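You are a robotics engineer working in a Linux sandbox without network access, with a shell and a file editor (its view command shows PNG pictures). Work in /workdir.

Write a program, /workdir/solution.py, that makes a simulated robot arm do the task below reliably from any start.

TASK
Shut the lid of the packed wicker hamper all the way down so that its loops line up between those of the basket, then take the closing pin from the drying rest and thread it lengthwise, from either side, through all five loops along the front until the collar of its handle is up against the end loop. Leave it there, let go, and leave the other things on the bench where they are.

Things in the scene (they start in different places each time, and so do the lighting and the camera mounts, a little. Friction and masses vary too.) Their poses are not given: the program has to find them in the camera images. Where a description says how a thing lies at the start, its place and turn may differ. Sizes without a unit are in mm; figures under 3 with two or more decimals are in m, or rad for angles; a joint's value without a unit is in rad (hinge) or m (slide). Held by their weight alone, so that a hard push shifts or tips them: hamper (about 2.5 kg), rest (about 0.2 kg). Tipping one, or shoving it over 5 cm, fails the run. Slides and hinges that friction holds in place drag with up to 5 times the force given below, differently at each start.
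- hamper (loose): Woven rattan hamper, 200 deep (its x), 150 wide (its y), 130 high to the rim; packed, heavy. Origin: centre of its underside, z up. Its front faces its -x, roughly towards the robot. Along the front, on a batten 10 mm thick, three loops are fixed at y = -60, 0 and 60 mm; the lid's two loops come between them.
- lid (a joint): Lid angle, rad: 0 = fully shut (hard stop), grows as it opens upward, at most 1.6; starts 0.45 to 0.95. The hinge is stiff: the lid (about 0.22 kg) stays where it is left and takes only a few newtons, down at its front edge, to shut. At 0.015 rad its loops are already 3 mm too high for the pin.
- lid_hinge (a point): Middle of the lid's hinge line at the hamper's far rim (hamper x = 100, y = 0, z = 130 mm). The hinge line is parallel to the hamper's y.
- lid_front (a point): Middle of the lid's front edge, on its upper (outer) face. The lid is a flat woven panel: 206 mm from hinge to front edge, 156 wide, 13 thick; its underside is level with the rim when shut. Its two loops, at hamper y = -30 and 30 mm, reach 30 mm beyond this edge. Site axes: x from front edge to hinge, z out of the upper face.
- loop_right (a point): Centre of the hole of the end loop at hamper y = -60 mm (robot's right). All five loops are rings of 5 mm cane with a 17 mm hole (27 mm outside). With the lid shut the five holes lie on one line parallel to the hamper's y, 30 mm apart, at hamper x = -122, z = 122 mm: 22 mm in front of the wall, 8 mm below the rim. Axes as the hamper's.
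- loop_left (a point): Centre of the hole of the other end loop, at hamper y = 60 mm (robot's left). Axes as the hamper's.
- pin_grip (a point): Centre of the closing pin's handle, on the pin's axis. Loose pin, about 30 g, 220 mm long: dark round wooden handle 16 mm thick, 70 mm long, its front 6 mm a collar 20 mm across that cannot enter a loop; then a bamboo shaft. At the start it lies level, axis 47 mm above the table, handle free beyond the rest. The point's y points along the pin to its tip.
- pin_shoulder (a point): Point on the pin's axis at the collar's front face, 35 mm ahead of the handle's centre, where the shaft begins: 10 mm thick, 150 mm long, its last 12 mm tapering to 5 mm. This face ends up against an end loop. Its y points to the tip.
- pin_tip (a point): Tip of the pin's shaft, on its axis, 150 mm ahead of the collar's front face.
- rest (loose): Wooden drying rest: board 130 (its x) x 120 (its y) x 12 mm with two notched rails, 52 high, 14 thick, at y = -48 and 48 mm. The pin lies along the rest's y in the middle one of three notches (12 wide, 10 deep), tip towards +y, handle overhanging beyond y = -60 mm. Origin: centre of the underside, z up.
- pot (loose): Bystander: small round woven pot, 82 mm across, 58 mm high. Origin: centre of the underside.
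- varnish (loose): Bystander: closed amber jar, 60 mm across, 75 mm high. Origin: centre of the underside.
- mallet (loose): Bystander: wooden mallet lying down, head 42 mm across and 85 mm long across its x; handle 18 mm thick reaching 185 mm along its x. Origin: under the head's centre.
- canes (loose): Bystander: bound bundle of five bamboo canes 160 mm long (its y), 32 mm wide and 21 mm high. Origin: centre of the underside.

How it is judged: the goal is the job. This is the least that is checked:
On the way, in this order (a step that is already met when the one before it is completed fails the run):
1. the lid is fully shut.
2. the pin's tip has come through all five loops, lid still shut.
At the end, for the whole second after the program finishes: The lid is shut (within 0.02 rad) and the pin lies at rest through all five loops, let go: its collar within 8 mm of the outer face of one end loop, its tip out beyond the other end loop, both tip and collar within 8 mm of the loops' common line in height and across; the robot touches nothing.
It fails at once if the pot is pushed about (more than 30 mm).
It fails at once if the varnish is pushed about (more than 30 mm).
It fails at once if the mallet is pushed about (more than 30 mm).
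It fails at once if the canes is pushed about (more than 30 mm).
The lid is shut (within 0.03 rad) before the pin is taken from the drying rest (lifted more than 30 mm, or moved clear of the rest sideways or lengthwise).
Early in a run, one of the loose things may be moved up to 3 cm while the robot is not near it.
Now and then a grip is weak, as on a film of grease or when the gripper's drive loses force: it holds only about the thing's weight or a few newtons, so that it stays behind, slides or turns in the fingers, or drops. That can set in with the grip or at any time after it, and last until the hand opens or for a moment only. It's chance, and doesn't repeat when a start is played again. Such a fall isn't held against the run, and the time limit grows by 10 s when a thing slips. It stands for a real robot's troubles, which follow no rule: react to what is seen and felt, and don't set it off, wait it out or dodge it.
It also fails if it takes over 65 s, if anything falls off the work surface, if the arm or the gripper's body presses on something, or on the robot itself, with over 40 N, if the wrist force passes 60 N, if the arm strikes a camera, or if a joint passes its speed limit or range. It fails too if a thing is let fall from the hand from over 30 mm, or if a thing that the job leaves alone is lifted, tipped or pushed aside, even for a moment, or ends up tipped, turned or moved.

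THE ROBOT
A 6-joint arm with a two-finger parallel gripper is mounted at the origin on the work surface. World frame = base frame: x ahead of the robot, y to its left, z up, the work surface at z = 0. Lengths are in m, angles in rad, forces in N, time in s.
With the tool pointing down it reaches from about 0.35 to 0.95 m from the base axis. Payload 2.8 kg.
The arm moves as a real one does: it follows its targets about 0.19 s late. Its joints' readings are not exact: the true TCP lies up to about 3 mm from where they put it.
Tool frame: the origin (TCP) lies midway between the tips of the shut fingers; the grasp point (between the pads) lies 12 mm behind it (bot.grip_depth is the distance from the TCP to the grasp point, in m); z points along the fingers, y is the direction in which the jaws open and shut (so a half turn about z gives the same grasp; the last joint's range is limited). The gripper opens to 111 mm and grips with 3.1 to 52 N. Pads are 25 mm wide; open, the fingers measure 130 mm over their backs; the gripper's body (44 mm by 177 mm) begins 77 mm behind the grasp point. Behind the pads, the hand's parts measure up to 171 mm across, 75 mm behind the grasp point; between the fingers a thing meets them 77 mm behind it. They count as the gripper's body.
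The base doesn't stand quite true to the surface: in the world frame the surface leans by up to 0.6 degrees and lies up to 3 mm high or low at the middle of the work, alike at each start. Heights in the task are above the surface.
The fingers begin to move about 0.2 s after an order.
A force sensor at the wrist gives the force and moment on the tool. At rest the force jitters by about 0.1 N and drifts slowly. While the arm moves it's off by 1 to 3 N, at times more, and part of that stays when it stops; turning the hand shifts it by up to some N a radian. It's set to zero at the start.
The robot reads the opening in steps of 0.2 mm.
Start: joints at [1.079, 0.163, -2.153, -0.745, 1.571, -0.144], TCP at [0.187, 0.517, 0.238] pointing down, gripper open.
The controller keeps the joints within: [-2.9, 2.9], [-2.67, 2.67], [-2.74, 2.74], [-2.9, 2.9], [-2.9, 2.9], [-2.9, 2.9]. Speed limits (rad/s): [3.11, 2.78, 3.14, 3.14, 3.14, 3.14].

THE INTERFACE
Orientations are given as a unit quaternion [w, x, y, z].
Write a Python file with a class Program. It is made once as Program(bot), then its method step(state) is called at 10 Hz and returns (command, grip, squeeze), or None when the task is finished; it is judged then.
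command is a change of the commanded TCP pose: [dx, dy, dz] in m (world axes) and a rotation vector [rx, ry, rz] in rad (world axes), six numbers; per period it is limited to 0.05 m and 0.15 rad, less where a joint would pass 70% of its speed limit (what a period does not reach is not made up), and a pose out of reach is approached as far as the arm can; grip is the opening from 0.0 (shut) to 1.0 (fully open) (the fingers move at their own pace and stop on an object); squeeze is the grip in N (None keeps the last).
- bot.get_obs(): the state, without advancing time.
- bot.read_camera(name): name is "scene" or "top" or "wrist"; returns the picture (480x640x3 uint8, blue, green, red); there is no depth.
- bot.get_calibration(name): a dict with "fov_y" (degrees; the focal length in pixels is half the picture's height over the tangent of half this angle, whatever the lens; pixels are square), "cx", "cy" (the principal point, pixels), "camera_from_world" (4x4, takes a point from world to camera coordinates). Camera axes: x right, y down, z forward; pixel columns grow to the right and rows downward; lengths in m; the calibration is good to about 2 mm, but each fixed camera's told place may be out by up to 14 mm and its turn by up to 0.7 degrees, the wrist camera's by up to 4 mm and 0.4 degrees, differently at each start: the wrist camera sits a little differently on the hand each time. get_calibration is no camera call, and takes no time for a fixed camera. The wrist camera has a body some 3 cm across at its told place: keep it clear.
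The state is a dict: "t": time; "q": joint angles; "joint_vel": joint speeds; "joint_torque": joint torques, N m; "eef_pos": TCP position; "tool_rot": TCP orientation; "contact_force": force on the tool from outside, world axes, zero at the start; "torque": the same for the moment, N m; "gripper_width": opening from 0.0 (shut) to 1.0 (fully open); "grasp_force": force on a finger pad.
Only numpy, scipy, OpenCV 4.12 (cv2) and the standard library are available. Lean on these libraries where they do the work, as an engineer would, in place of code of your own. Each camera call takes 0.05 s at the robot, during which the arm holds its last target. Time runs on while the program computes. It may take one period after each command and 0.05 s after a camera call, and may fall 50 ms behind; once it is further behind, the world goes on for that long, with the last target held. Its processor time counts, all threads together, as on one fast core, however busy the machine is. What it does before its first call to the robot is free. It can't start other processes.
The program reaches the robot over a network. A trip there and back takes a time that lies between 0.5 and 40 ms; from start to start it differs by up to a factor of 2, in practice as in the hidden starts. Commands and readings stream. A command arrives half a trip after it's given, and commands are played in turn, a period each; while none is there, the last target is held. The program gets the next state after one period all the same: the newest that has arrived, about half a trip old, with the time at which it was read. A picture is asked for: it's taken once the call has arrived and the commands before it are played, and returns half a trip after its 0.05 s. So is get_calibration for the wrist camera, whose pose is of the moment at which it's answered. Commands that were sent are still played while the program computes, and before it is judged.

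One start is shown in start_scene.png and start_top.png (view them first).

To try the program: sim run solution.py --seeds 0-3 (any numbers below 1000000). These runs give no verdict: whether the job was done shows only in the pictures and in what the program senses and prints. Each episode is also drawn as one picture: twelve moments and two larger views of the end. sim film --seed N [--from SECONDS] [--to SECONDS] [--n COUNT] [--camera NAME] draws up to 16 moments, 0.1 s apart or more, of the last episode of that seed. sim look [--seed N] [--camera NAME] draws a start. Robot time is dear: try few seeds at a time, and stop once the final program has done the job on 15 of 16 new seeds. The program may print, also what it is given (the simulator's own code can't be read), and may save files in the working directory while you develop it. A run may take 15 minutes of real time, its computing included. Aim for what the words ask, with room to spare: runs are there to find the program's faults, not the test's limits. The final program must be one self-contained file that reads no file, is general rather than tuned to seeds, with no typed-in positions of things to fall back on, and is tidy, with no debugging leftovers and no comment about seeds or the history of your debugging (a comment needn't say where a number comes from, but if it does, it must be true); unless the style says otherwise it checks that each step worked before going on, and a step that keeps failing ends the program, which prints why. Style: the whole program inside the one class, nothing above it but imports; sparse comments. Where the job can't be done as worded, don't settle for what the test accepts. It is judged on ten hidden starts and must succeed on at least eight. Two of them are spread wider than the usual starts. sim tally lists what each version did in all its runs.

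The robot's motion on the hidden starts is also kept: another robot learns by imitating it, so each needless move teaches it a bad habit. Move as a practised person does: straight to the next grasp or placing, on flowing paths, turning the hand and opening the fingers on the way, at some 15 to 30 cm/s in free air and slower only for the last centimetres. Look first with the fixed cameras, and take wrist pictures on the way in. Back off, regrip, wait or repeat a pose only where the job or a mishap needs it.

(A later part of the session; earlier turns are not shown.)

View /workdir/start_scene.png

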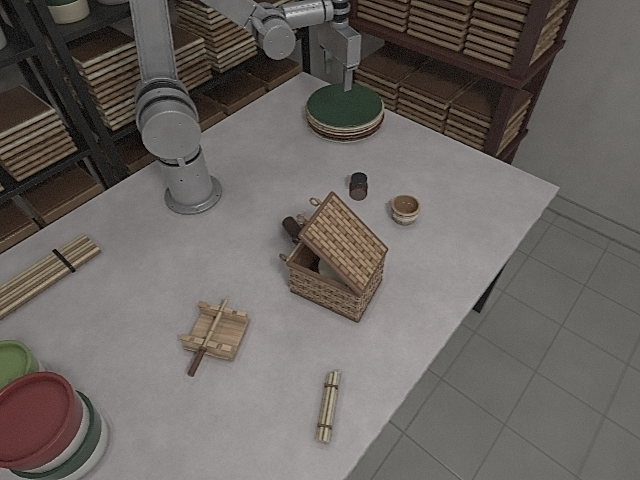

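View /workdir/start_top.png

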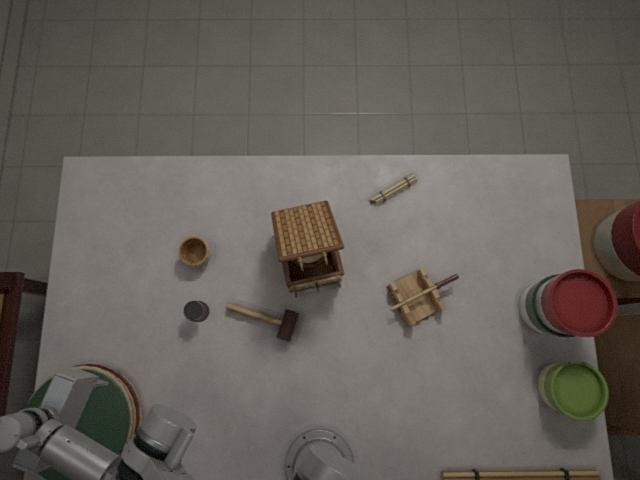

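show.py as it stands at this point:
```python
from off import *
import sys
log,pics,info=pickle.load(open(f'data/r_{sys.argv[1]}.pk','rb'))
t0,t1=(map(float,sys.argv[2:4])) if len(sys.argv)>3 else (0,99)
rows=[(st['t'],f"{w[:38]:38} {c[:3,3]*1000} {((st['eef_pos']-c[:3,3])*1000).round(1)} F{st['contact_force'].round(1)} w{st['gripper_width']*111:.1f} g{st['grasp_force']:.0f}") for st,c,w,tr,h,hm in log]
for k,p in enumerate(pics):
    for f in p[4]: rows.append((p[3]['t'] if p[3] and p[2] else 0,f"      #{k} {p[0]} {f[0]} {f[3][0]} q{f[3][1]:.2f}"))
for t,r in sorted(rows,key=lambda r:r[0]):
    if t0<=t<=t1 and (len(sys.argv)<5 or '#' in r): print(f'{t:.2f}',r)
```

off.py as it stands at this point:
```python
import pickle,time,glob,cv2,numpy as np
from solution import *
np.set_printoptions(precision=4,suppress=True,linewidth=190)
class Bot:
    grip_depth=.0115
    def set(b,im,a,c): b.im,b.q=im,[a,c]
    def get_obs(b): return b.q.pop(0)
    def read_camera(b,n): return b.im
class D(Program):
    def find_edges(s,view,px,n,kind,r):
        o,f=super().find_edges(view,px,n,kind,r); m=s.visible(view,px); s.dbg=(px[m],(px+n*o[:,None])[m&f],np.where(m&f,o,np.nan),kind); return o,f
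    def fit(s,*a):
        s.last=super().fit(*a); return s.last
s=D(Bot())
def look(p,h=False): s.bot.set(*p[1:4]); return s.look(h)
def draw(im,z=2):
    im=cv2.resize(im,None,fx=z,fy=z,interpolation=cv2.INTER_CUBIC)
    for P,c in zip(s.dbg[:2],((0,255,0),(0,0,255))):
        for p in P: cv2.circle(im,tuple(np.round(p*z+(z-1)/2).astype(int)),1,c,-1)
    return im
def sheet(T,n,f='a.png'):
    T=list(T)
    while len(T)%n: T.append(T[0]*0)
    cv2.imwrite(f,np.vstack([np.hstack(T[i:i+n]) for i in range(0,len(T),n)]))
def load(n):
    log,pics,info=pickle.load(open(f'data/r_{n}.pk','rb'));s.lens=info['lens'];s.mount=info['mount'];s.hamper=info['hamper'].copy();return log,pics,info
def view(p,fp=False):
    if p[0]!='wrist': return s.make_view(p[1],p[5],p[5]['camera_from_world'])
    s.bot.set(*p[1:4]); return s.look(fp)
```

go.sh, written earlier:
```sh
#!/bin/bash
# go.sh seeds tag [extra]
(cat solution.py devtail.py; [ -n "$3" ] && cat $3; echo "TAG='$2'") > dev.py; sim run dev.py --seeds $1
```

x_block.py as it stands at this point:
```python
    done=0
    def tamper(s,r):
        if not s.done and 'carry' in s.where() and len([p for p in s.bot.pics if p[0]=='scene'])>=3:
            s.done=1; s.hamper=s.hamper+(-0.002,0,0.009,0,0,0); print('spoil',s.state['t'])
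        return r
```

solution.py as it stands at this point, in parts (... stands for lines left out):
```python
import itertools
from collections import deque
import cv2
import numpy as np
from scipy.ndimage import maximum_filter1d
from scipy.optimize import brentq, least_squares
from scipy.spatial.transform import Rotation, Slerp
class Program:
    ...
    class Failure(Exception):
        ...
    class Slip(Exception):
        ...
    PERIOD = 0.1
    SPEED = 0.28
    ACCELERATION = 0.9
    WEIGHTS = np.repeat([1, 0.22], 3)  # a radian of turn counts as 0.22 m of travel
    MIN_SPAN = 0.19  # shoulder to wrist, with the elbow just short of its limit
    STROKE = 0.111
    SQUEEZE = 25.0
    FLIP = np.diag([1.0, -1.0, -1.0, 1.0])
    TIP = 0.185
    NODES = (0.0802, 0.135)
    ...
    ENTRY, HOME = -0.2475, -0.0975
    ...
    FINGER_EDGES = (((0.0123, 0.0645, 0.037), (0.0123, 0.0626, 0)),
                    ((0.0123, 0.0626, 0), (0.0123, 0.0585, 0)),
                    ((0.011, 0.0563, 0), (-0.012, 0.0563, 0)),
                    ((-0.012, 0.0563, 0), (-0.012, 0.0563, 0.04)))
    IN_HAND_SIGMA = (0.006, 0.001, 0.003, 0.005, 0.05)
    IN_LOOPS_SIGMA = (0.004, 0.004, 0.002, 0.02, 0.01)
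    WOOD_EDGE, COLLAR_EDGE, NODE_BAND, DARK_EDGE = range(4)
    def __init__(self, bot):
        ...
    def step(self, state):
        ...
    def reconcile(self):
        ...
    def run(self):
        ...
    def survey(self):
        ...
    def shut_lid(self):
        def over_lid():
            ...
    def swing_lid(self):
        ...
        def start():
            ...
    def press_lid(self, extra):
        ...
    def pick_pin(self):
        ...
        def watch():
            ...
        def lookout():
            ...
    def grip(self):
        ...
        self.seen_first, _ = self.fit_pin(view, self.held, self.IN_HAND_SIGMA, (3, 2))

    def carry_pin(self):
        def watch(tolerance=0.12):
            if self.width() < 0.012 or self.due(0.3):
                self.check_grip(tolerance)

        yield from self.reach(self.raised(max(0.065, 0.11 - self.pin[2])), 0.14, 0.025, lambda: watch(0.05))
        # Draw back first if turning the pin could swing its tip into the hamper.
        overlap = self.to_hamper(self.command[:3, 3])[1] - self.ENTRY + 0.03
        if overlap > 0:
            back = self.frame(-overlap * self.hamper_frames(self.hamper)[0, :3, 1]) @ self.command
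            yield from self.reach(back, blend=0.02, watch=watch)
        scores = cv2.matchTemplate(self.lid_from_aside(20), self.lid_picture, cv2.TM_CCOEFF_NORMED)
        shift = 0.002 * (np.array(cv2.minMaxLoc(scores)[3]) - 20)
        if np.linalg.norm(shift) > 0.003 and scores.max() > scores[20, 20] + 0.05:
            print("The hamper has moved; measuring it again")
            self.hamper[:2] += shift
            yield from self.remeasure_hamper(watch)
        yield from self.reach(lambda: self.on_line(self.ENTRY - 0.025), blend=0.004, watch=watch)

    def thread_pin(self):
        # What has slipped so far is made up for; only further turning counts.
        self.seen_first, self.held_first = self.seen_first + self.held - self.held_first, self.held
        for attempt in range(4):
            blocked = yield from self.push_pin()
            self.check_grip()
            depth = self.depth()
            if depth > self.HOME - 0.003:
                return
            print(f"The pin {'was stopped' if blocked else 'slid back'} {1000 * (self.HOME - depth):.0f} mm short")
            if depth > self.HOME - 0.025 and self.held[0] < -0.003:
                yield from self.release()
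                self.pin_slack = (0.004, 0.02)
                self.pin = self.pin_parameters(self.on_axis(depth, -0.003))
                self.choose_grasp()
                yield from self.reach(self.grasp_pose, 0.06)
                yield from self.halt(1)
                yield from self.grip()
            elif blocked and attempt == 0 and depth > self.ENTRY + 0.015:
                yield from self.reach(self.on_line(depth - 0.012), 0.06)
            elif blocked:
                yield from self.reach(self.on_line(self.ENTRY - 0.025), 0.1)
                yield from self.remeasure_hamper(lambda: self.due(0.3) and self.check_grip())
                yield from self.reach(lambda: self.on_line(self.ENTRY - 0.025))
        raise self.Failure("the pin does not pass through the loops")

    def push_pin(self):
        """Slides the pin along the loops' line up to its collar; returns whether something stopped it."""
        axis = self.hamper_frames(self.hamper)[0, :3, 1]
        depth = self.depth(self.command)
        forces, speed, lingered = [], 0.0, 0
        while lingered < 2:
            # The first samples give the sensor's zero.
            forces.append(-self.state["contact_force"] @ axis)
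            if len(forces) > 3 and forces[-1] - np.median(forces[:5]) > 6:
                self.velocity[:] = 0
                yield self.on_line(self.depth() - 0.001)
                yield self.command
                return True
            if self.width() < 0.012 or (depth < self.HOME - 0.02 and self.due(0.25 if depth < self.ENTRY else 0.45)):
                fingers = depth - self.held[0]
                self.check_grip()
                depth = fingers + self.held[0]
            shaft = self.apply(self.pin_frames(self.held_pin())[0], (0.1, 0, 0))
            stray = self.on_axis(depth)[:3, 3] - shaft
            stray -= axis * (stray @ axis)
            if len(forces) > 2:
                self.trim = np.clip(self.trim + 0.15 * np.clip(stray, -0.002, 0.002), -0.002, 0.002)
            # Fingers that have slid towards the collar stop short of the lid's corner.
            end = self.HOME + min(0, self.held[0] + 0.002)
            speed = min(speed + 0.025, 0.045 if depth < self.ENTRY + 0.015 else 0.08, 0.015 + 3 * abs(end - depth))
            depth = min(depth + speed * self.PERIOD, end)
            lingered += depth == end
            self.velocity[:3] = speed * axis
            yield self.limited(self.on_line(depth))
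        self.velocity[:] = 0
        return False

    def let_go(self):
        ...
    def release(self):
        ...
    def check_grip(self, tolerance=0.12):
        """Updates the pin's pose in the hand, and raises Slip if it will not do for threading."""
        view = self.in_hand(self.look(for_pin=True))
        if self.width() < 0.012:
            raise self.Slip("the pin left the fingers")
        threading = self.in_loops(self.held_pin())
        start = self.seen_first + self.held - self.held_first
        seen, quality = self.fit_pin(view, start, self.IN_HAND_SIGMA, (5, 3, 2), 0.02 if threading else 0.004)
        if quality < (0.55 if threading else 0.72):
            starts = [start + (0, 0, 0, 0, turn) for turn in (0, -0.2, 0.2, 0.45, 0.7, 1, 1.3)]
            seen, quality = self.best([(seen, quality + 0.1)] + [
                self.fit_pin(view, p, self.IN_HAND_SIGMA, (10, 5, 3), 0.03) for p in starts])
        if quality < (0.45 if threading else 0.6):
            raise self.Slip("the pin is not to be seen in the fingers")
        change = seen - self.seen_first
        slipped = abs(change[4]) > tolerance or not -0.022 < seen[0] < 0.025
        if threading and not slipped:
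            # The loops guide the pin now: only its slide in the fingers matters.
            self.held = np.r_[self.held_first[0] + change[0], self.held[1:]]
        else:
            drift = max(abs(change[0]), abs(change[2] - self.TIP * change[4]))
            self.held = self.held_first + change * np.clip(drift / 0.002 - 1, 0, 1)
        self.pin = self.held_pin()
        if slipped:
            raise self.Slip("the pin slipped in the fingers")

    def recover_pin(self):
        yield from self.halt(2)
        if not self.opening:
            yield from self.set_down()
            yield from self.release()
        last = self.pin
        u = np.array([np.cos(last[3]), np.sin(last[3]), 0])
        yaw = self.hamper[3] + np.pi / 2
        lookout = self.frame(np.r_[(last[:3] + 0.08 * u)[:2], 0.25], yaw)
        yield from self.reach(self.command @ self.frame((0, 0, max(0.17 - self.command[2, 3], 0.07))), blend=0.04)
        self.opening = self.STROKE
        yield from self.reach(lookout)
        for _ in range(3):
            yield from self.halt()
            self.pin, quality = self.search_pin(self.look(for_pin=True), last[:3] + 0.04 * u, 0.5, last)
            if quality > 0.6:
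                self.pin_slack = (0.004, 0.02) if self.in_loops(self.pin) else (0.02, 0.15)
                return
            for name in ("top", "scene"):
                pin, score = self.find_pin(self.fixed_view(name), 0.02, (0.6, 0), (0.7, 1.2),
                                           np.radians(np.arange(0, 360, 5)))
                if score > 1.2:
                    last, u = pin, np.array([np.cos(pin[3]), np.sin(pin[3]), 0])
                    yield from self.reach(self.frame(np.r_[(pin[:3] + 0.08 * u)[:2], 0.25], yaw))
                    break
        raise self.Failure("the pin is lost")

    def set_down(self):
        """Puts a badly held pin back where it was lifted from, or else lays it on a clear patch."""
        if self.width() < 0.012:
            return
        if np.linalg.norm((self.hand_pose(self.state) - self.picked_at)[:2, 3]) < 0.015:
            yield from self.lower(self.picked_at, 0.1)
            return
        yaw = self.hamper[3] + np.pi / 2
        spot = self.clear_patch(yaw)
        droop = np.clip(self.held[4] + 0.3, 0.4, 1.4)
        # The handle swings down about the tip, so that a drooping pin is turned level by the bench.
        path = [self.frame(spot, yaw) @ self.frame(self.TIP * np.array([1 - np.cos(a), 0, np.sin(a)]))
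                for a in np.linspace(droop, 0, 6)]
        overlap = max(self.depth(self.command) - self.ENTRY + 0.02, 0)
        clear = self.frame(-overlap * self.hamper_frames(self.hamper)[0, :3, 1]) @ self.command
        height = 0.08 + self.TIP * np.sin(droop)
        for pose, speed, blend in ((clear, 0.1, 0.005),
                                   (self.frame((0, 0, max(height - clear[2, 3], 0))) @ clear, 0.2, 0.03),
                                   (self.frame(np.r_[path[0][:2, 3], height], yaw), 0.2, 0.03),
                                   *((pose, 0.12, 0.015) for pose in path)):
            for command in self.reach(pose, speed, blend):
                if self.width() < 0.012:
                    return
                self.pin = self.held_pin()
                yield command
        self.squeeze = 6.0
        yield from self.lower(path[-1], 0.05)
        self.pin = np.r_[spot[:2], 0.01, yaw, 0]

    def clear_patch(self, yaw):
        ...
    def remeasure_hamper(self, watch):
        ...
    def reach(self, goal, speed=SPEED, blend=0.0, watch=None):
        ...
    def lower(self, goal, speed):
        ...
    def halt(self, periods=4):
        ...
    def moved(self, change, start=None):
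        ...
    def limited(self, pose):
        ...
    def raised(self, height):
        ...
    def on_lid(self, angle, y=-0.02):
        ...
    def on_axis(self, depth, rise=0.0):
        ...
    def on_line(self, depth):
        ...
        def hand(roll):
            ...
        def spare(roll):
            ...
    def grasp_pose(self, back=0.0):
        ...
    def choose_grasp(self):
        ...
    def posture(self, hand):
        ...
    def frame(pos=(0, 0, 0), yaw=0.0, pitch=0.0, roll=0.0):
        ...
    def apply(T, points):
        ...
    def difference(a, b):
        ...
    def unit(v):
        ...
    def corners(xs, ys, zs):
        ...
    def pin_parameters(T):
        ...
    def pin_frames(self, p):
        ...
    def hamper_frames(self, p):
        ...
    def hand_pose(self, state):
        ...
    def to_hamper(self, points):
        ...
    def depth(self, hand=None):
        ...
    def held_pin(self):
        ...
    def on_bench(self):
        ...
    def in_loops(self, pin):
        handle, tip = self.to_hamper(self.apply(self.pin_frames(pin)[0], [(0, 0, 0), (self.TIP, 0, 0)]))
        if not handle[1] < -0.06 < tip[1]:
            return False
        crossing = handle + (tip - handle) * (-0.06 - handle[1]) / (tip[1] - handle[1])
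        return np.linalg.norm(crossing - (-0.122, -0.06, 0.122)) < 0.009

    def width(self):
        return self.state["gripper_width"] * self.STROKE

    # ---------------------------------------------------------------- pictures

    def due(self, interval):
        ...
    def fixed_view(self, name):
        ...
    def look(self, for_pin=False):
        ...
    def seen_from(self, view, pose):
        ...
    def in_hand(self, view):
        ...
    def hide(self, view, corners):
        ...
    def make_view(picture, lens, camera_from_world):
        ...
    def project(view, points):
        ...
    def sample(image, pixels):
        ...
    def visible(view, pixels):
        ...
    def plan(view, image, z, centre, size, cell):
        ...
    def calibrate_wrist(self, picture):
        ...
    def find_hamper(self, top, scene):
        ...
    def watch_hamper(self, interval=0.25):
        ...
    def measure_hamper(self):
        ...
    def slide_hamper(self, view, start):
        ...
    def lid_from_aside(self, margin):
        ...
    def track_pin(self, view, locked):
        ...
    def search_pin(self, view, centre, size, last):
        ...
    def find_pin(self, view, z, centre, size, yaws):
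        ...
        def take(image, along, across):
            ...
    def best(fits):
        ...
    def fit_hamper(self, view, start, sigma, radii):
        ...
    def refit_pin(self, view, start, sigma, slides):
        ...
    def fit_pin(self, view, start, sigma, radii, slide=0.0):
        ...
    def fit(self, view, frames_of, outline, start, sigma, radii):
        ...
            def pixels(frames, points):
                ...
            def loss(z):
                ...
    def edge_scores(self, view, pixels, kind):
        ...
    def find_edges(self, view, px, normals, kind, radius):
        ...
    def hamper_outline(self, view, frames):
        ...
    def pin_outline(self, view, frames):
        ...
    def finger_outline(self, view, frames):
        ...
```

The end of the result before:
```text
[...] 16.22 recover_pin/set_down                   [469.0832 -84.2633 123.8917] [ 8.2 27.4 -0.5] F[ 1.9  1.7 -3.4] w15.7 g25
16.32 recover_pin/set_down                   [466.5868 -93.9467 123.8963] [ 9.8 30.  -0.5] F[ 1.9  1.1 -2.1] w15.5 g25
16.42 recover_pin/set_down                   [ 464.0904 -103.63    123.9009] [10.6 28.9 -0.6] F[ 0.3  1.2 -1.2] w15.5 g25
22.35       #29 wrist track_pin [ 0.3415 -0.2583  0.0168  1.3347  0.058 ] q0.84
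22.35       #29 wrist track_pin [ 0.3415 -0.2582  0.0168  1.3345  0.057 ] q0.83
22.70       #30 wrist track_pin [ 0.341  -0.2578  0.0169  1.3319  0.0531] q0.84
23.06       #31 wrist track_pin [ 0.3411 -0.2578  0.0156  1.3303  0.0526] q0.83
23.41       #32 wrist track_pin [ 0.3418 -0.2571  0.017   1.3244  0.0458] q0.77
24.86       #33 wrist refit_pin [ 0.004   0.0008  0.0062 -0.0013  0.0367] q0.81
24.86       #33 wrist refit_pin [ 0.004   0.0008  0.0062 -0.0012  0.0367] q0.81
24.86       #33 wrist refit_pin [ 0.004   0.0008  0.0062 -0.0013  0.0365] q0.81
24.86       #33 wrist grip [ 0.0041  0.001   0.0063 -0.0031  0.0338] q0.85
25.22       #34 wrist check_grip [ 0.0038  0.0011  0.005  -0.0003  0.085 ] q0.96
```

```bash
cd /workdir && python3 - <<'E'
exec(open('ed.py').read())
between('''        threading = self.in_loops(self.held_pin())
''','''    def recover_pin''','''        threading = self.in_loops(self.held_pin())
        start = self.seen_first + self.held - self.held_first
        seen, quality = self.fit_pin(view, start, self.IN_HAND_SIGMA, (5, 3, 2), 0.02 if threading else 0.004)
        if self.borne_by_loops():
            if quality < 0.7:
                seen, quality = self.refit_pin(view, start, self.IN_HAND_SIGMA, (0.004, 0.03))
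            # The pin cannot turn any more, and a poor picture is no sign of a slip.
            seen = np.r_[seen[0] if quality > 0.55 else start[0], self.seen_first[1:]]
        elif quality < (0.55 if threading else 0.72):
            starts = [start + (0, 0, 0, 0, turn) for turn in (0, -0.2, 0.2, 0.45, 0.7, 1, 1.3)]
            seen, quality = self.best([(seen, quality + 0.1)] + [
                self.fit_pin(view, p, self.IN_HAND_SIGMA, (10, 5, 3), 0.03) for p in starts])
            if quality < (0.45 if threading else 0.6):
                raise self.Slip("the pin is not to be seen in the fingers")
        change = seen - self.seen_first
        slipped = abs(change[4]) > tolerance or not -0.022 < seen[0] < 0.027
        if threading and not slipped:
            # The loops guide the pin now: only its slide in the fingers matters.
            self.held = np.r_[self.held_first[0] + change[0], self.held[1:]]
        else:
            drift = max(abs(change[0]), abs(change[2] - self.TIP * change[4]))
            self.held = self.held_first + change * np.clip(drift / 0.002 - 1, 0, 1)
        self.pin = self.held_pin()
        if slipped:
            raise self.Slip("the pin slipped in the fingers")

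''')
rep('''        if self.width() < 0.012:
            return
        if np.linalg''','''        if self.width() < 0.012 or self.borne_by_loops():
            return
        if np.linalg''')
rep('''    def width(self):''','''    def borne_by_loops(self):
        return self.in_loops(self.held_pin()) and self.depth() > self.ENTRY + 0.075

    def width(self):''')
rep('''        yield from self.reach(self.raised(max(0.065, 0.11 - self.pin[2])), 0.14, 0.025, lambda: watch(0.05))
''','''        droop = 0.1 if self.on_bench() else 0.05
        yield from self.reach(self.raised(max(0.065, 0.11 - self.pin[2])), 0.14, 0.025, lambda: watch(droop))
''')
save()
E
grep -n "held_first\b" solution.py | head -3
sed -i 's/(-0.002,0,0.009,0,0,0)/(-0.012,0.004,0.0,0,0,0)/' x_block.py; ./go.sh 4 h5 x_block.py
```

```text
231:        self.held_first = self.held
256:        self.seen_first, self.held_first = self.seen_first + self.held - self.held_first, self.held
339:        start = self.seen_first + self.held - self.held_first
seed 4: ran (31.55 s, 0.27 s of it while the program computed)
  peaks (forces smoothed over 0.04 s; joint_speed as a share of its limit): {'wrist_N': 22.85, 'joint_speed': 0.29}
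  printed:
    spoil 10.8083
    At 11.1 s the pin slipped in the fingers; looking for it
    The hamper has moved; measuring it again
    Done at 30.2 s
    file 593_24_h5 hamper [ 0.621   0.0115  0.0031 -0.2528  0.     -0.0002] pin in hamper [-122.0654  -63.1916  119.9223 -121.6239   86.8076  119.6746] roll (np.float64(0.0), 0.004)
seed 4 drawn, picture: /workdir/pics/film_43_4.png
1 run
```

```bash
cd /workdir && python3 show.py 593_24_h5 9 12 f | cut -c1-150; ./go.sh 3 h6 x_block.py
```

```text
9.11       #13 wrist track_pin [ 0.5251 -0.3874  0.0516  1.9501  0.0053] q0.90
10.36       #14 wrist refit_pin [ 0.0042  0.0008  0.0102 -0.0007  0.0025] q0.91
10.36       #14 wrist grip [ 0.0042  0.0009  0.0104 -0.0012 -0.0044] q0.94
10.71       #15 wrist check_grip [ 0.0042  0.0008  0.0103 -0.0017  0.0033] q0.95
11.12       #17 wrist check_grip [0.0028 0.0011 0.0071 0.0026 0.1015] q0.67
11.12       #17 wrist check_grip [0.0037 0.0007 0.0067 0.0041 0.2009] q0.75
11.12       #17 wrist check_grip [-0.0019  0.0016  0.0075  0.0026 -0.1543] q0.37
11.12       #17 wrist check_grip [0.0038 0.0007 0.0067 0.0036 0.2103] q0.79
11.12       #17 wrist check_grip [0.0077 0.0009 0.0104 0.0001 0.3995] q0.75
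11.12       #17 wrist check_grip [ 0.0021  0.0003  0.0045 -0.0037  0.6911] q0.42
11.12       #17 wrist check_grip [ 0.007   0.      0.01   -0.0033  0.9879] q0.49
11.12       #17 wrist check_grip [ 0.0061 -0.0005  0.0128 -0.003   1.2369] q0.34
seed 3: stopped at 19.47 s: the force at the wrist passed 60 N (19.47 s, 0.25 s of it while the program computed)
  peaks (forces smoothed over 0.04 s; joint_speed as a share of its limit): {'wrist_N': 67.26, 'joint_speed': 0.27}
  printed:
    spoil 9.5083
    At 15.8 s the pin is not to be seen in the loops; looking for it
seed 3 drawn, picture: /workdir/pics/film_44_3.png
1 run
```

```bash
cd /workdir && f=$(ls data | grep h6 | sed 's/r_//;s/.pk//'); echo $f; python3 show.py $f 10.5 20 | cut -c1-150
```

View /workdir/pics/film_44_3.png

```text
Traceback (most recent call last):
  File "/workdir/show.py", line 3, in <module>
    log,pics,info=pickle.load(open(f'data/r_{sys.argv[1]}.pk','rb'))
                              ~~~~^^^^^^^^^^^^^^^^^^^^^^^^^^^^^^^^^
FileNotFoundError: [Errno 2] No such file or directory: 'data/r_10.5.pk'
```

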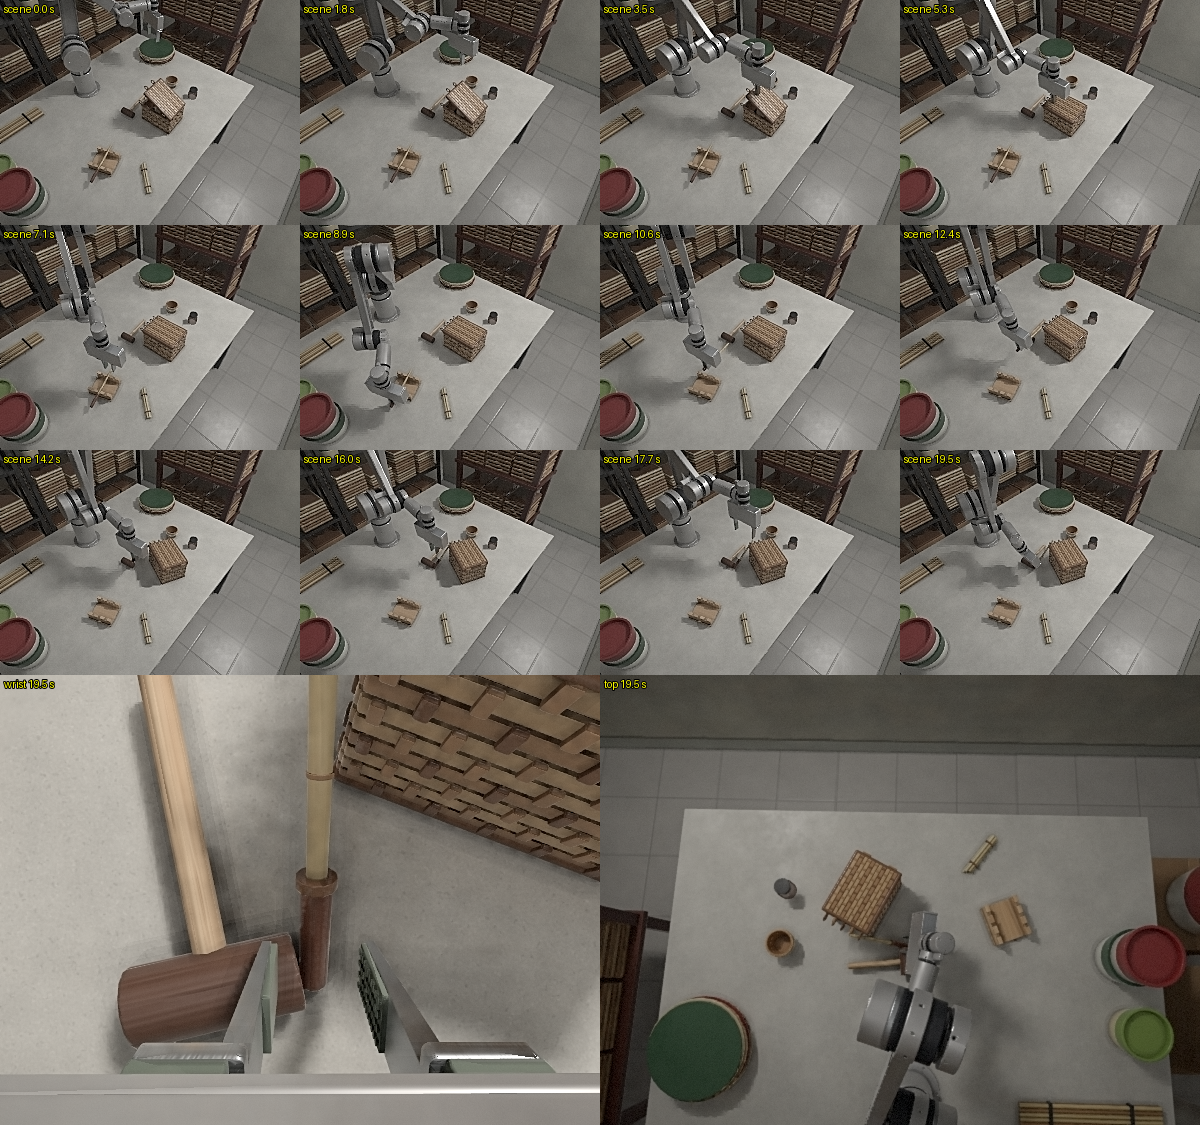

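```bash
cd /workdir && cat > x_block2.py <<'X'
    done=0
    def tamper(s,r):
        if not s.done and 'carry' in s.where() and len([p for p in s.bot.pics if p[0]=='scene'])>=3:
            s.done=1; s.hamper=s.hamper+(-0.012,0.004,0,0,0,0); print('spoil',s.state['t'])
        if 'push' in s.where() and s.depth()>-.2:
            pickle.dump((s.log,s.bot.pics,{k:getattr(s,k,None) for k in('lens','mount','hamper','pin','held','grasp')}),open(f'data/r_blk.pk','wb')); raise SystemExit
        return r
X
sed -i 's/raise SystemExit/return None/' x_block2.py; ./go.sh 3 h7 x_block2.py;  python3 show.py blk 10.5 20 | cut -c1-150; cat stats.py; python3 stats.py '*'
```

```text
seed 3: ran (14.19 s, 0.08 s of it while the program computed)
  peaks (forces smoothed over 0.04 s; joint_speed as a share of its limit): {'wrist_N': 23.26, 'joint_speed': 0.24}
  printed:
    spoil 9.5167
    file 580_129_h7 hamper [ 0.5863  0.1294  0.0032  0.0469  0.     -0.0006] pin in hamper [-121.9613 -164.275   121.9767 -121.9583  -14.2753  122.2661] roll (np.float64(0.0), 0.004)
seed 3 drawn, picture: /workdir/pics/film_45_3.png
1 run
10.57 carry_pin/reach                        [ 492.3156 -192.8662  113.5422] [ 16.4 -54.   -0.6] F[-0.1 -0.2 -1.5] w15.5 g25
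10.68 carry_pin/reach                        [ 487.203  -178.7009  113.8509] [ 14.5 -49.5  -1.2] F[-1.3 -0.2 -2.3] w15.5 g25
10.72       #17 wrist check_grip [ 0.0049  0.0005  0.0109 -0.0042  0.0105] q0.99
10.82 carry_pin/reach                        [ 482.9711 -166.9756  114.1065] [ 10.4 -37.5  -0.4] F[-1.1  1.4 -0.4] w15.5 g25
10.93 carry_pin/reach                        [ 479.6398 -157.7456  114.3076] [  9.5 -34.9  -0.3] F[-0.5 -0.3 -0. ] w15.5 g25
11.03 carry_pin/reach                        [ 478.0475 -153.3338  114.4038] [  6.5 -27.2  -0.6] F[-0.8 -0.1 -0.1] w15.5 g25
11.08       #18 wrist check_grip [ 0.0049  0.0005  0.0109 -0.0039  0.0113] q0.97
11.18 thread_pin/push_pin                    [ 477.9304 -150.8365  114.4022] [  2.6 -13.5   0.5] F[ 0.5  1.4 -1. ] w15.5 g25
11.28 thread_pin/push_pin                    [ 477.7195 -146.3414  114.3995] [  1.5 -12.    0.6] F[-0.5 -0.2 -1.3] w15.5 g25
11.38 thread_pin/push_pin                    [ 477.5086 -141.8464  114.3967] [  0.8 -12.    0.4] F[-0.   0.1 -0.2] w15.5 g25
11.43       #19 wrist check_grip [ 0.0049  0.0005  0.011  -0.004   0.0113] q0.97
11.53 thread_pin/push_pin                    [ 477.2977 -137.3513  114.3939] [  0.6 -10.7   0.3] F[-0.6  0.2 -0.6] w15.5 g25
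11.63 thread_pin/push_pin                    [ 477.0869 -132.8563  114.3912] [  0.7 -11.7   0.4] F[-0.  -0.7 -0.4] w15.5 g25
11.73 thread_pin/push_pin                    [ 476.876  -128.3612  114.3884] [  0.7 -12.    0.4] F[ 0.1  0.1 -1.3] w15.5 g25
11.78       #20 wrist check_grip [ 0.0049  0.0005  0.011  -0.0039  0.0136] q0.99
11.88 thread_pin/push_pin                    [ 476.6651 -123.8662  114.3857] [  0.7 -10.4   0.4] F[ 0.9 -0.  -0.4] w15.5 g25
11.98 thread_pin/push_pin                    [ 476.4542 -119.3711  114.3829] [  0.8 -11.6   0.4] F[ 0.2 -4.6 -1.1] w15.5 g25
12.08 thread_pin/push_pin                    [ 476.2434 -114.8761  114.3801] [  0.8 -12.2   0.4] F[-0.9 -3.  -0.7] w15.5 g25
12.18 thread_pin/push_pin                    [ 476.0325 -110.381   114.3774] [  0.6 -12.2   0.2] F[-1.1 -3.4 -0.2] w15.5 g25
12.28 thread_pin/push_pin                    [ 475.7043 -103.3887  114.3733] [  0.8 -14.7   0.2] F[-1.  -2.7  0.3] w15.5 g25
12.33       #21 wrist check_grip [0.0049 0.0006 0.0109 0.0001 0.0103] q0.95
12.43 thread_pin/push_pin                    [475.3294 -95.3975 114.3683] [  0.9 -16.4   0.1] F[-0.6 -2.8 -0.9] w15.5 g25
12.53 thread_pin/push_pin                    [474.9546 -87.4063 114.3634] [  1.2 -19.9   0.2] F[ 0.9 -2.4 -0.3] w15.5 g25
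12.63 thread_pin/push_pin                    [474.5797 -79.4151 114.3585] [  1.3 -21.1   0.1] F[ 1.8 -1.8 -0.6] w15.5 g25
12.73 thread_pin/push_pin                    [474.2048 -71.4239 114.3536] [  1.1 -21.5   0. ] F[ 1.  -1.1 -1. ] w15.5 g25
12.89       #22 wrist check_grip [ 0.0049  0.0004  0.011  -0.0076  0.0102] q0.95
from off import *
import sys
for f in sorted(glob.glob(f'data/r_*_{sys.argv[1]}.pk')):
    n=f[7:-3];log,pics,info=load(n);ax=s.hamper_frames(s.hamper)[0,:3,:3]
    F=np.array([st['contact_force']@ax for st,c,w,*_ in log if 'push' in w]);F=F-np.median(F[:5],0) if len(F) else np.zeros((1,3))
    q=lambda names:[max(f[3][1] for f in p[4]) for p in pics[3:] if p[4] and p[4][0][0] in names]
    print(n,f't={log[-1][0]["t"]:.1f}','F',F.min(0).round(1),F.max(0).round(1),'q:',*[f'{a[0][:5]} {np.min(q(a) or 0):.2f}/{np.max(q(a) or 0):.2f}' for a in(('<genexpr>',),('measure_hamper',),('track_pin',),('grip',),('check_grip',),('let_go',))],'held',(info['held']*1000).round(1),'n',len(pics))
510_237_d t=44.4 F [-1.3 -2.4 -0.2] [2.2 0.4 3.9] q: <gene 0.66/0.94 measu 0.84/0.84 track 0.72/0.94 grip 0.03/0.94 check 0.89/1.00 let_g 0.00/0.00 held [  1.2  -0.5 -19.1  -2.1   5.6] n 54
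510_237_e t=17.1 F [-1.3 -1.5 -1.8] [1.8 0.9 0.9] q: <gene 0.70/0.95 measu 0.84/0.84 track 0.79/0.88 grip 0.93/0.93 check 0.81/1.00 let_g 0.94/0.94 held [ 1.9  0.5 10.4 -3.   2.2] n 31
515_246_d t=16.5 F [-1.4 -0.7 -1.4] [0.9 1.5 0.3] q: <gene 0.64/0.81 measu 0.85/0.85 track 0.89/0.92 grip 0.90/0.90 check 0.90/1.00 let_g 1.00/1.00 held [ 3.3  0.5 11.7 -0.7  9.8] n 27
515_246_g3 t=19.5 F [-3.5 -4.3 -0.8] [ 2.   1.7 13.9] q: <gene 0.58/0.81 measu 0.83/0.83 track 0.88/0.91 grip 0.83/0.93 check 0.86/1.00 let_g 1.00/1.00 held [ 2.6  0.4 13.2 -7.4  5.6] n 30
515_246_h3 t=18.2 F [-1.  -1.2 -2. ] [0.9 1.2 0.7] q: <gene 0.64/0.78 measu 0.86/0.86 track 0.88/0.90 grip 0.00/0.00 check 0.91/0.99 let_g 0.00/0.00 held [ 3.7  0.4 12.1 -2.7 11.4] n 28
525_134_e t=16.1 F [-1.3 -1.6 -1.7] [0.6 1.2 1.2] q: <gene 0.67/0.82 measu 0.83/0.83 track 0.96/0.99 grip 0.94/0.94 check 0.81/0.98 let_g 0.99/0.99 held [ 2.6  0.4  9.8 -2.6  4.1] n 28
564_110_d t=16.6 F [-0.6 -0.7 -0.8] [1.7 1.4 1.6] q: <gene 0.64/0.76 measu 0.84/0.84 track 0.70/0.89 grip 0.90/0.90 check 0.93/1.00 let_g 0.96/0.96 held [ 3.1  0.7 12.  -2.1  5.3] n 27
564_110_f1 t=22.9 F [-0.9 -1.1 -1.8] [1.5 1.7 0.6] q: <gene 0.60/0.86 measu 0.80/0.80 track 0.75/0.90 grip 0.89/0.90 check 0.44/1.00 let_g 0.96/0.96 held [ 1.9  0.7 11.  -3.6  4.8] n 38
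566_83_c t=15.7 F [-1.4 -1.5 -1.1] [0.8 0.4 1. ] q: <gene 0.65/0.93 measu 0.84/0.84 track 0.83/0.92 grip 0.91/0.91 check 0.92/1.00 let_g 0.99/0.99 held [ 1.7  0.5 10.4 -2.7 10. ] n 27
572_176_c t=15.9 F [-1.2 -1.5 -0.9] [1.  0.3 1.3] q: <gene 0.49/0.82 measu 0.90/0.90 track 0.91/0.93 grip 0.88/0.88 check 0.84/1.00 let_g 0.99/0.99 held [ 2.1  0.7 10.2 -0.6  5.2] n 27
574_137_d t=16.7 F [-0.7 -1.2 -1. ] [0.7 1.1 1.3] q: <gene 0.67/0.86 measu 0.79/0.79 track 0.67/0.94 grip 0.89/0.89 check 0.85/0.96 let_g 0.99/0.99 held [ 4.5  0.7 12.4  0.7  2.4] n 30
574_137_g2 t=22.0 F [-1.9 -1.5 -2.2] [1.4 1.2 1.7] q: <gene 0.66/0.96 measu 0.80/0.80 track 0.72/0.99 grip 0.88/0.99 check 0.89/0.99 let_g 0.88/0.88 held [ 2.3  0.8 11.4 -0.8  0.8] n 36
577_59_d t=16.1 F [-1.2 -1.1 -1.2] [1.3 1.  0.6] q: <gene 0.72/0.85 measu 0.88/0.88 track 0.87/0.90 grip 0.93/0.93 check 0.92/1.00 let_g 0.96/0.96 held [ 2.3  0.7  9.9 -0.9  5.4] n 27
580_129_h7 t=12.8 F [-1.2 -4.8 -0.7] [1.8 1.3 0.8] q: <gene 0.56/0.89 measu 0.89/0.89 track 0.89/0.94 grip 0.00/0.00 check 0.95/0.99 let_g 0.00/0.00 held [ 4.9  0.6 11.  -4.2  6.1] n 23
580_70_e t=15.8 F [-1.5 -1.7 -1.2] [1.  0.7 1.3] q: <gene 0.72/0.91 measu 0.84/0.84 track 0.35/0.91 grip 0.93/0.93 check 0.80/0.96 let_g 0.76/0.76 held [ 1.9  0.6 10.1 -0.1  4.8] n 29
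583_72_e t=15.1 F [-0.9 -1.3 -0.7] [1.2 1.1 1.6] q: <gene 0.76/0.89 measu 0.81/0.81 track 0.88/0.95 grip 0.95/0.95 check 0.89/1.00 let_g 0.99/0.99 held [ 1.7  0.5 10.2 -3.1  2.9] n 26
586_91_d t=15.2 F [-1.4 -1.7 -0.9] [0.3 0.8 1.3] q: <gene 0.70/0.81 measu 0.88/0.88 track 0.93/0.96 grip 0.96/0.96 check 0.89/1.00 let_g 0.84/0.84 held [ 1.5  0.6 10.3 -3.3  3.5] n 26
586_91_g1 t=30.8 F [-1.4 -1.4 -2. ] [0.5 0.6 1.2] q: <gene 0.70/0.92 measu 0.89/0.89 track 0.74/0.95 grip 0.35/0.99 check 0.84/1.00 let_g 0.46/0.46 held [ -3.1   0.1  10.8 -12.   -1.5] n 51
586_91_h1 t=23.4 F [-1.7 -1.7 -1.6] [0.3 1.  0.3] q: <gene 0.71/0.90 measu 0.87/0.87 track 0.88/0.95 grip 0.00/0.00 check 0.36/1.00 let_g 0.00/0.00 held [ -0.6   0.7  12.4 -17.  -64.7] n 40
589_98_c t=16.5 F [-1.  -0.8 -1.3] [1.4 1.5 1.2] q: <gene 0.68/0.92 measu 0.91/0.91 track 0.87/0.89 grip 0.94/0.94 check 0.89/0.98 let_g 1.00/1.00 held [ 2.1  0.5  9.9 -1.8  9.2] n 31
593_24_g4 t=34.0 F [-1.  -1.3 -1.1] [1.2 1.2 1.6] q: <gene 0.35/0.86 measu 0.86/0.87 track 0.74/0.89 grip 0.87/0.91 check 0.77/0.99 let_g 1.00/1.00 held [ 2.   0.7  6.1  0.1 36.9] n 56
593_24_h4 t=41.5 F [-1.5 -4.4 -6.6] [0.9 1.  1.7] q: <gene 0.40/0.85 measu 0.86/0.91 track 0.77/0.90 grip 0.00/0.00 check 0.70/0.98 let_g 0.00/0.00 held [ 4.   0.8  6.1 -0.5 34.7] n 65
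593_24_h5 t=30.2 F [-1.2 -1.2 -1.4] [3.  1.7 3.7] q: <gene 0.35/0.83 measu 0.86/0.87 track 0.78/0.91 grip 0.00/0.00 check 0.79/0.96 let_g 0.00/0.00 held [ 4.1  1.   5.9 -0.1 34.8] n 49
613_116_d t=16.4 F [-1.4 -1.  -1.2] [0.6 0.5 0.5] q: <gene 0.77/0.87 measu 0.87/0.87 track 0.86/0.87 grip 0.94/0.94 check 0.90/0.99 let_g 1.00/1.00 held [ 2.   0.6 10.3 -2.   6.1] n 28
613_116_f2 t=22.3 F [-1.  -1.7 -0.8] [1.5 0.7 1.9] q: <gene 0.72/0.91 measu 0.86/0.86 track 0.86/0.95 grip 0.94/0.95 check 0.41/1.00 let_g 1.00/1.00 held [ 2.6  0.3  9.9  1.3 40. ] n 37
621_115_d t=15.6 F [-0.9 -1.5 -1.2] [0.7 0.7 1. ] q: <gene 0.69/0.96 measu 0.80/0.80 track 0.73/0.83 grip 0.89/0.89 check 0.86/0.99 let_g 0.94/0.94 held [ 1.7  0.5 10.5  0.2  7.6] n 28
621_115_f3 t=22.4 F [-1.4 -1.6 -0.8] [3.9 1.3 1.9] q: <gene 0.66/0.96 measu 0.80/0.80 track 0.73/0.90 grip 0.89/0.91 check 0.53/1.00 let_g 0.96/0.96 held [ 1.6  0.7  6.  -4.4 36.6] n 38
```

```bash
cd /workdir && cat > st2.py <<'E'
from off import *
for f in sorted(glob.glob('data/r_*_*.pk')):
    n=f[7:-3];log,pics,info=load(n);ax=s.hamper_frames(s.hamper)[0,:3,1]
    F=[]
    for st,c,w,tr,h,hm in log:
        if 'push' in w: F.append(-st['contact_force']@ax)
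        elif F: break
    if len(F)<12: continue
    F=np.array(F);F-=np.median(F[:7]);G=F[7:-4]
    print(n,len(F),*[np.convolve(G,np.ones(k)/k,'valid').max().round(1) for k in(1,2,3,4)],F[-5:].round(1))
E
python3 st2.py
```

```text
510_237_d 21 1.9 1.7 1.6 1.6 [1.5 0.9 0.9 0.6 2.2]
510_237_e 30 1.5 1.0 0.8 0.6 [ 0.2 -0.9  0.   0.3  0.5]
515_246_d 30 0.7 0.4 0.2 0.1 [ 0.1 -0.3 -0.1 -0.1 -0.4]
515_246_g3 30 0.7 0.4 0.3 0.2 [-1.4 -0.3 -0.7  1.4  4.4]
515_246_h3 30 1.2 0.7 0.4 0.4 [ 0.6 -1.2  0.3 -0.4  0.1]
525_134_e 30 1.6 1.1 0.9 0.6 [ 0.4  0.4  0.2 -0.3  0.1]
564_110_d 30 0.7 0.5 0.3 0.1 [ 0.5 -0.3 -1.3 -0.9 -0.1]
564_110_f1 30 1.1 0.8 0.5 0.6 [-0.1  0.4  0.3  0.   0.1]
566_83_c 30 1.2 1.0 0.7 0.6 [ 0.   0.2 -0.4 -0.6  0.3]
572_176_c 30 0.8 0.6 0.3 0.4 [-1.  -0.4  0.1 -0.5 -0.5]
574_137_d 30 1.2 0.7 0.6 0.5 [-0.5  0.4  0.1 -0.6 -1. ]
574_137_g2 19 1.5 0.9 0.8 0.6 [ 0.5 -0.2 -0.8  0.2  1.2]
577_59_d 30 1.3 1.1 1.0 1.0 [ 0.2 -0.3 -0.1 -0.2 -0. ]
580_129_h7 16 4.8 3.9 3.8 3.5 [2.9 2.6 2.  1.3 1.9]
580_70_e 30 1.7 1.1 1.0 0.9 [0.4 0.9 0.7 0.  0.1]
583_72_e 30 0.8 0.6 0.5 0.5 [ 0.3  0.2  1.4 -0.9 -0.1]
586_91_d 30 1.7 1.5 1.0 0.8 [1.7 0.3 0.1 0.7 0.8]
586_91_g1 14 0.5 0.4 0.2 0.1 [-0.2  0.5 -0.1  0.7  0.6]
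589_98_c 30 0.8 0.5 0.4 0.3 [-0.6  0.5 -0.2 -0.4 -0.5]
593_24_g4 23 0.9 0.8 0.6 0.5 [ 0.8  0.5 -0.2  0.3  0.1]
593_24_h4 30 4.3 4.0 3.3 3.1 [4.3 3.9 4.4 3.3 3.2]
593_24_h5 30 0.8 0.1 -0.1 -0.3 [-1.7 -1.2  0.5  1.2 -0.7]
613_116_d 30 0.8 0.6 0.5 0.5 [-0.5 -0.5 -0.7 -0.7 -0.6]
613_116_f2 30 1.7 1.0 0.8 0.4 [ 0.6 -0.1  0.6  0.6  0.4]
621_115_d 30 1.5 0.9 0.7 0.7 [ 0.9  0.3 -0.   0.4  0.1]
```

```bash
cd /workdir && python3 - <<'E'
exec(open('ed.py').read())
rep('''            elif blocked and attempt == 0 and depth > self.ENTRY + 0.015:
                yield from self.reach(self.on_line(depth - 0.012), 0.06)
''','')
rep("        for attempt in range(4):\n","        for _ in range(4):\n")
rep('''        forces, speed, lingered = [], 0.0, 0
''','''        forces, resistance, speed, lingered = [], 0.0, 0.0, 0
''')
rep('''            # The first samples give the sensor's zero.
            forces.append(-self.state["contact_force"] @ axis)
            if len(forces) > 3 and forces[-1] - np.median(forces[:5]) > 6:
''','''            # The first samples give the sensor's zero. A tip caught on a loop swings the hamper with about 3 N.
            forces.append(-self.state["contact_force"] @ axis)
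            resistance += 0.5 * (forces[-1] - np.median(forces[:7]) - resistance)
            if len(forces) > 4 and resistance > (2 if self.depth() < self.HOME - 0.015 else 6):
''')
rep('''            # Fingers that have slid towards the collar stop short of the lid's corner.
            end = self.HOME + min(0, self.held[0] + 0.002)
''','''            # Aim a little beyond to seat the collar; fingers that have slid towards it stop short of the lid.
            end = self.HOME + min(0.0015, self.held[0] + 0.002)
''')
rep("if depth > self.HOME - 0.025 and self.held[0] < -0.003:","if not blocked or (depth > self.HOME - 0.025 and self.held[0] < -0.003):")
rep("            elif blocked:\n","            else:\n")
save()
E
sed -n 253,310p solution.py; ./go.sh 3 h8 x_block.py
```

```text

    def thread_pin(self):
        # What has slipped so far is made up for; only further turning counts.
        self.seen_first, self.held_first = self.seen_first + self.held - self.held_first, self.held
        for _ in range(4):
            blocked = yield from self.push_pin()
            self.check_grip()
            depth = self.depth()
            if depth > self.HOME - 0.003:
                return
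            print(f"The pin {'was stopped' if blocked else 'slid back'} {1000 * (self.HOME - depth):.0f} mm short")
            if not blocked or (depth > self.HOME - 0.025 and self.held[0] < -0.003):
                yield from self.release()
                self.pin_slack = (0.004, 0.02)
                self.pin = self.pin_parameters(self.on_axis(depth, -0.003))
                self.choose_grasp()
                yield from self.reach(self.grasp_pose, 0.06)
                yield from self.halt(1)
                yield from self.grip()
            else:
                yield from self.reach(self.on_line(self.ENTRY - 0.025), 0.1)
                yield from self.remeasure_hamper(lambda: self.due(0.3) and self.check_grip())
                yield from self.reach(lambda: self.on_line(self.ENTRY - 0.025))
        raise self.Failure("the pin does not pass through the loops")

    def push_pin(self):
        """Slides the pin along the loops' line up to its collar; returns whether something stopped it."""
        axis = self.hamper_frames(self.hamper)[0, :3, 1]
        depth = self.depth(self.command)
        forces, resistance, speed, lingered = [], 0.0, 0.0, 0
        while lingered < 2:
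            # The first samples give the sensor's zero. A tip caught on a loop swings the hamper with about 3 N.
            forces.append(-self.state["contact_force"] @ axis)
            resistance += 0.5 * (forces[-1] - np.median(forces[:7]) - resistance)
            if len(forces) > 4 and resistance > (2 if self.depth() < self.HOME - 0.015 else 6):
                self.velocity[:] = 0
                yield self.on_line(self.depth() - 0.001)
                yield self.command
                return True
            if self.width() < 0.012 or (depth < self.HOME - 0.02 and self.due(0.25 if depth < self.ENTRY else 0.45)):
                fingers = depth - self.held[0]
                self.check_grip()
                depth = fingers + self.held[0]
            shaft = self.apply(self.pin_frames(self.held_pin())[0], (0.1, 0, 0))
            stray = self.on_axis(depth)[:3, 3] - shaft
            stray -= axis * (stray @ axis)
            if len(forces) > 2:
                self.trim = np.clip(self.trim + 0.15 * np.clip(stray, -0.002, 0.002), -0.002, 0.002)
            # Aim a little beyond to seat the collar; fingers that have slid towards it stop short of the lid.
            end = self.HOME + min(0.0015, self.held[0] + 0.002)
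            speed = min(speed + 0.025, 0.045 if depth < self.ENTRY + 0.015 else 0.08, 0.015 + 3 * abs(end - depth))
            depth = min(depth + speed * self.PERIOD, end)
            lingered += depth == end
            self.velocity[:3] = speed * axis
            yield self.limited(self.on_line(depth))
        self.velocity[:] = 0
        return False

seed 3: ran (29.76 s, 0.34 s of it while the program computed)
  peaks (forces smoothed over 0.04 s; joint_speed as a share of its limit): {'wrist_N': 22.82, 'joint_speed': 0.24}
  printed:
    At 9.4 s the pin slipped in the fingers; looking for it
    spoil 15.6417
    The pin was stopped 144 mm short
    Done at 28.4 s
    file 580_129_h8 hamper [ 0.5986  0.1276  0.0029 -0.0001  0.     -0.0005] pin in hamper [-122.2362  -61.8269  120.0785 -120.5051   88.1629  119.8459] roll (np.float64(0.0), 0.004)
seed 3 drawn, picture: /workdir/pics/film_46_3.png
1 run
```

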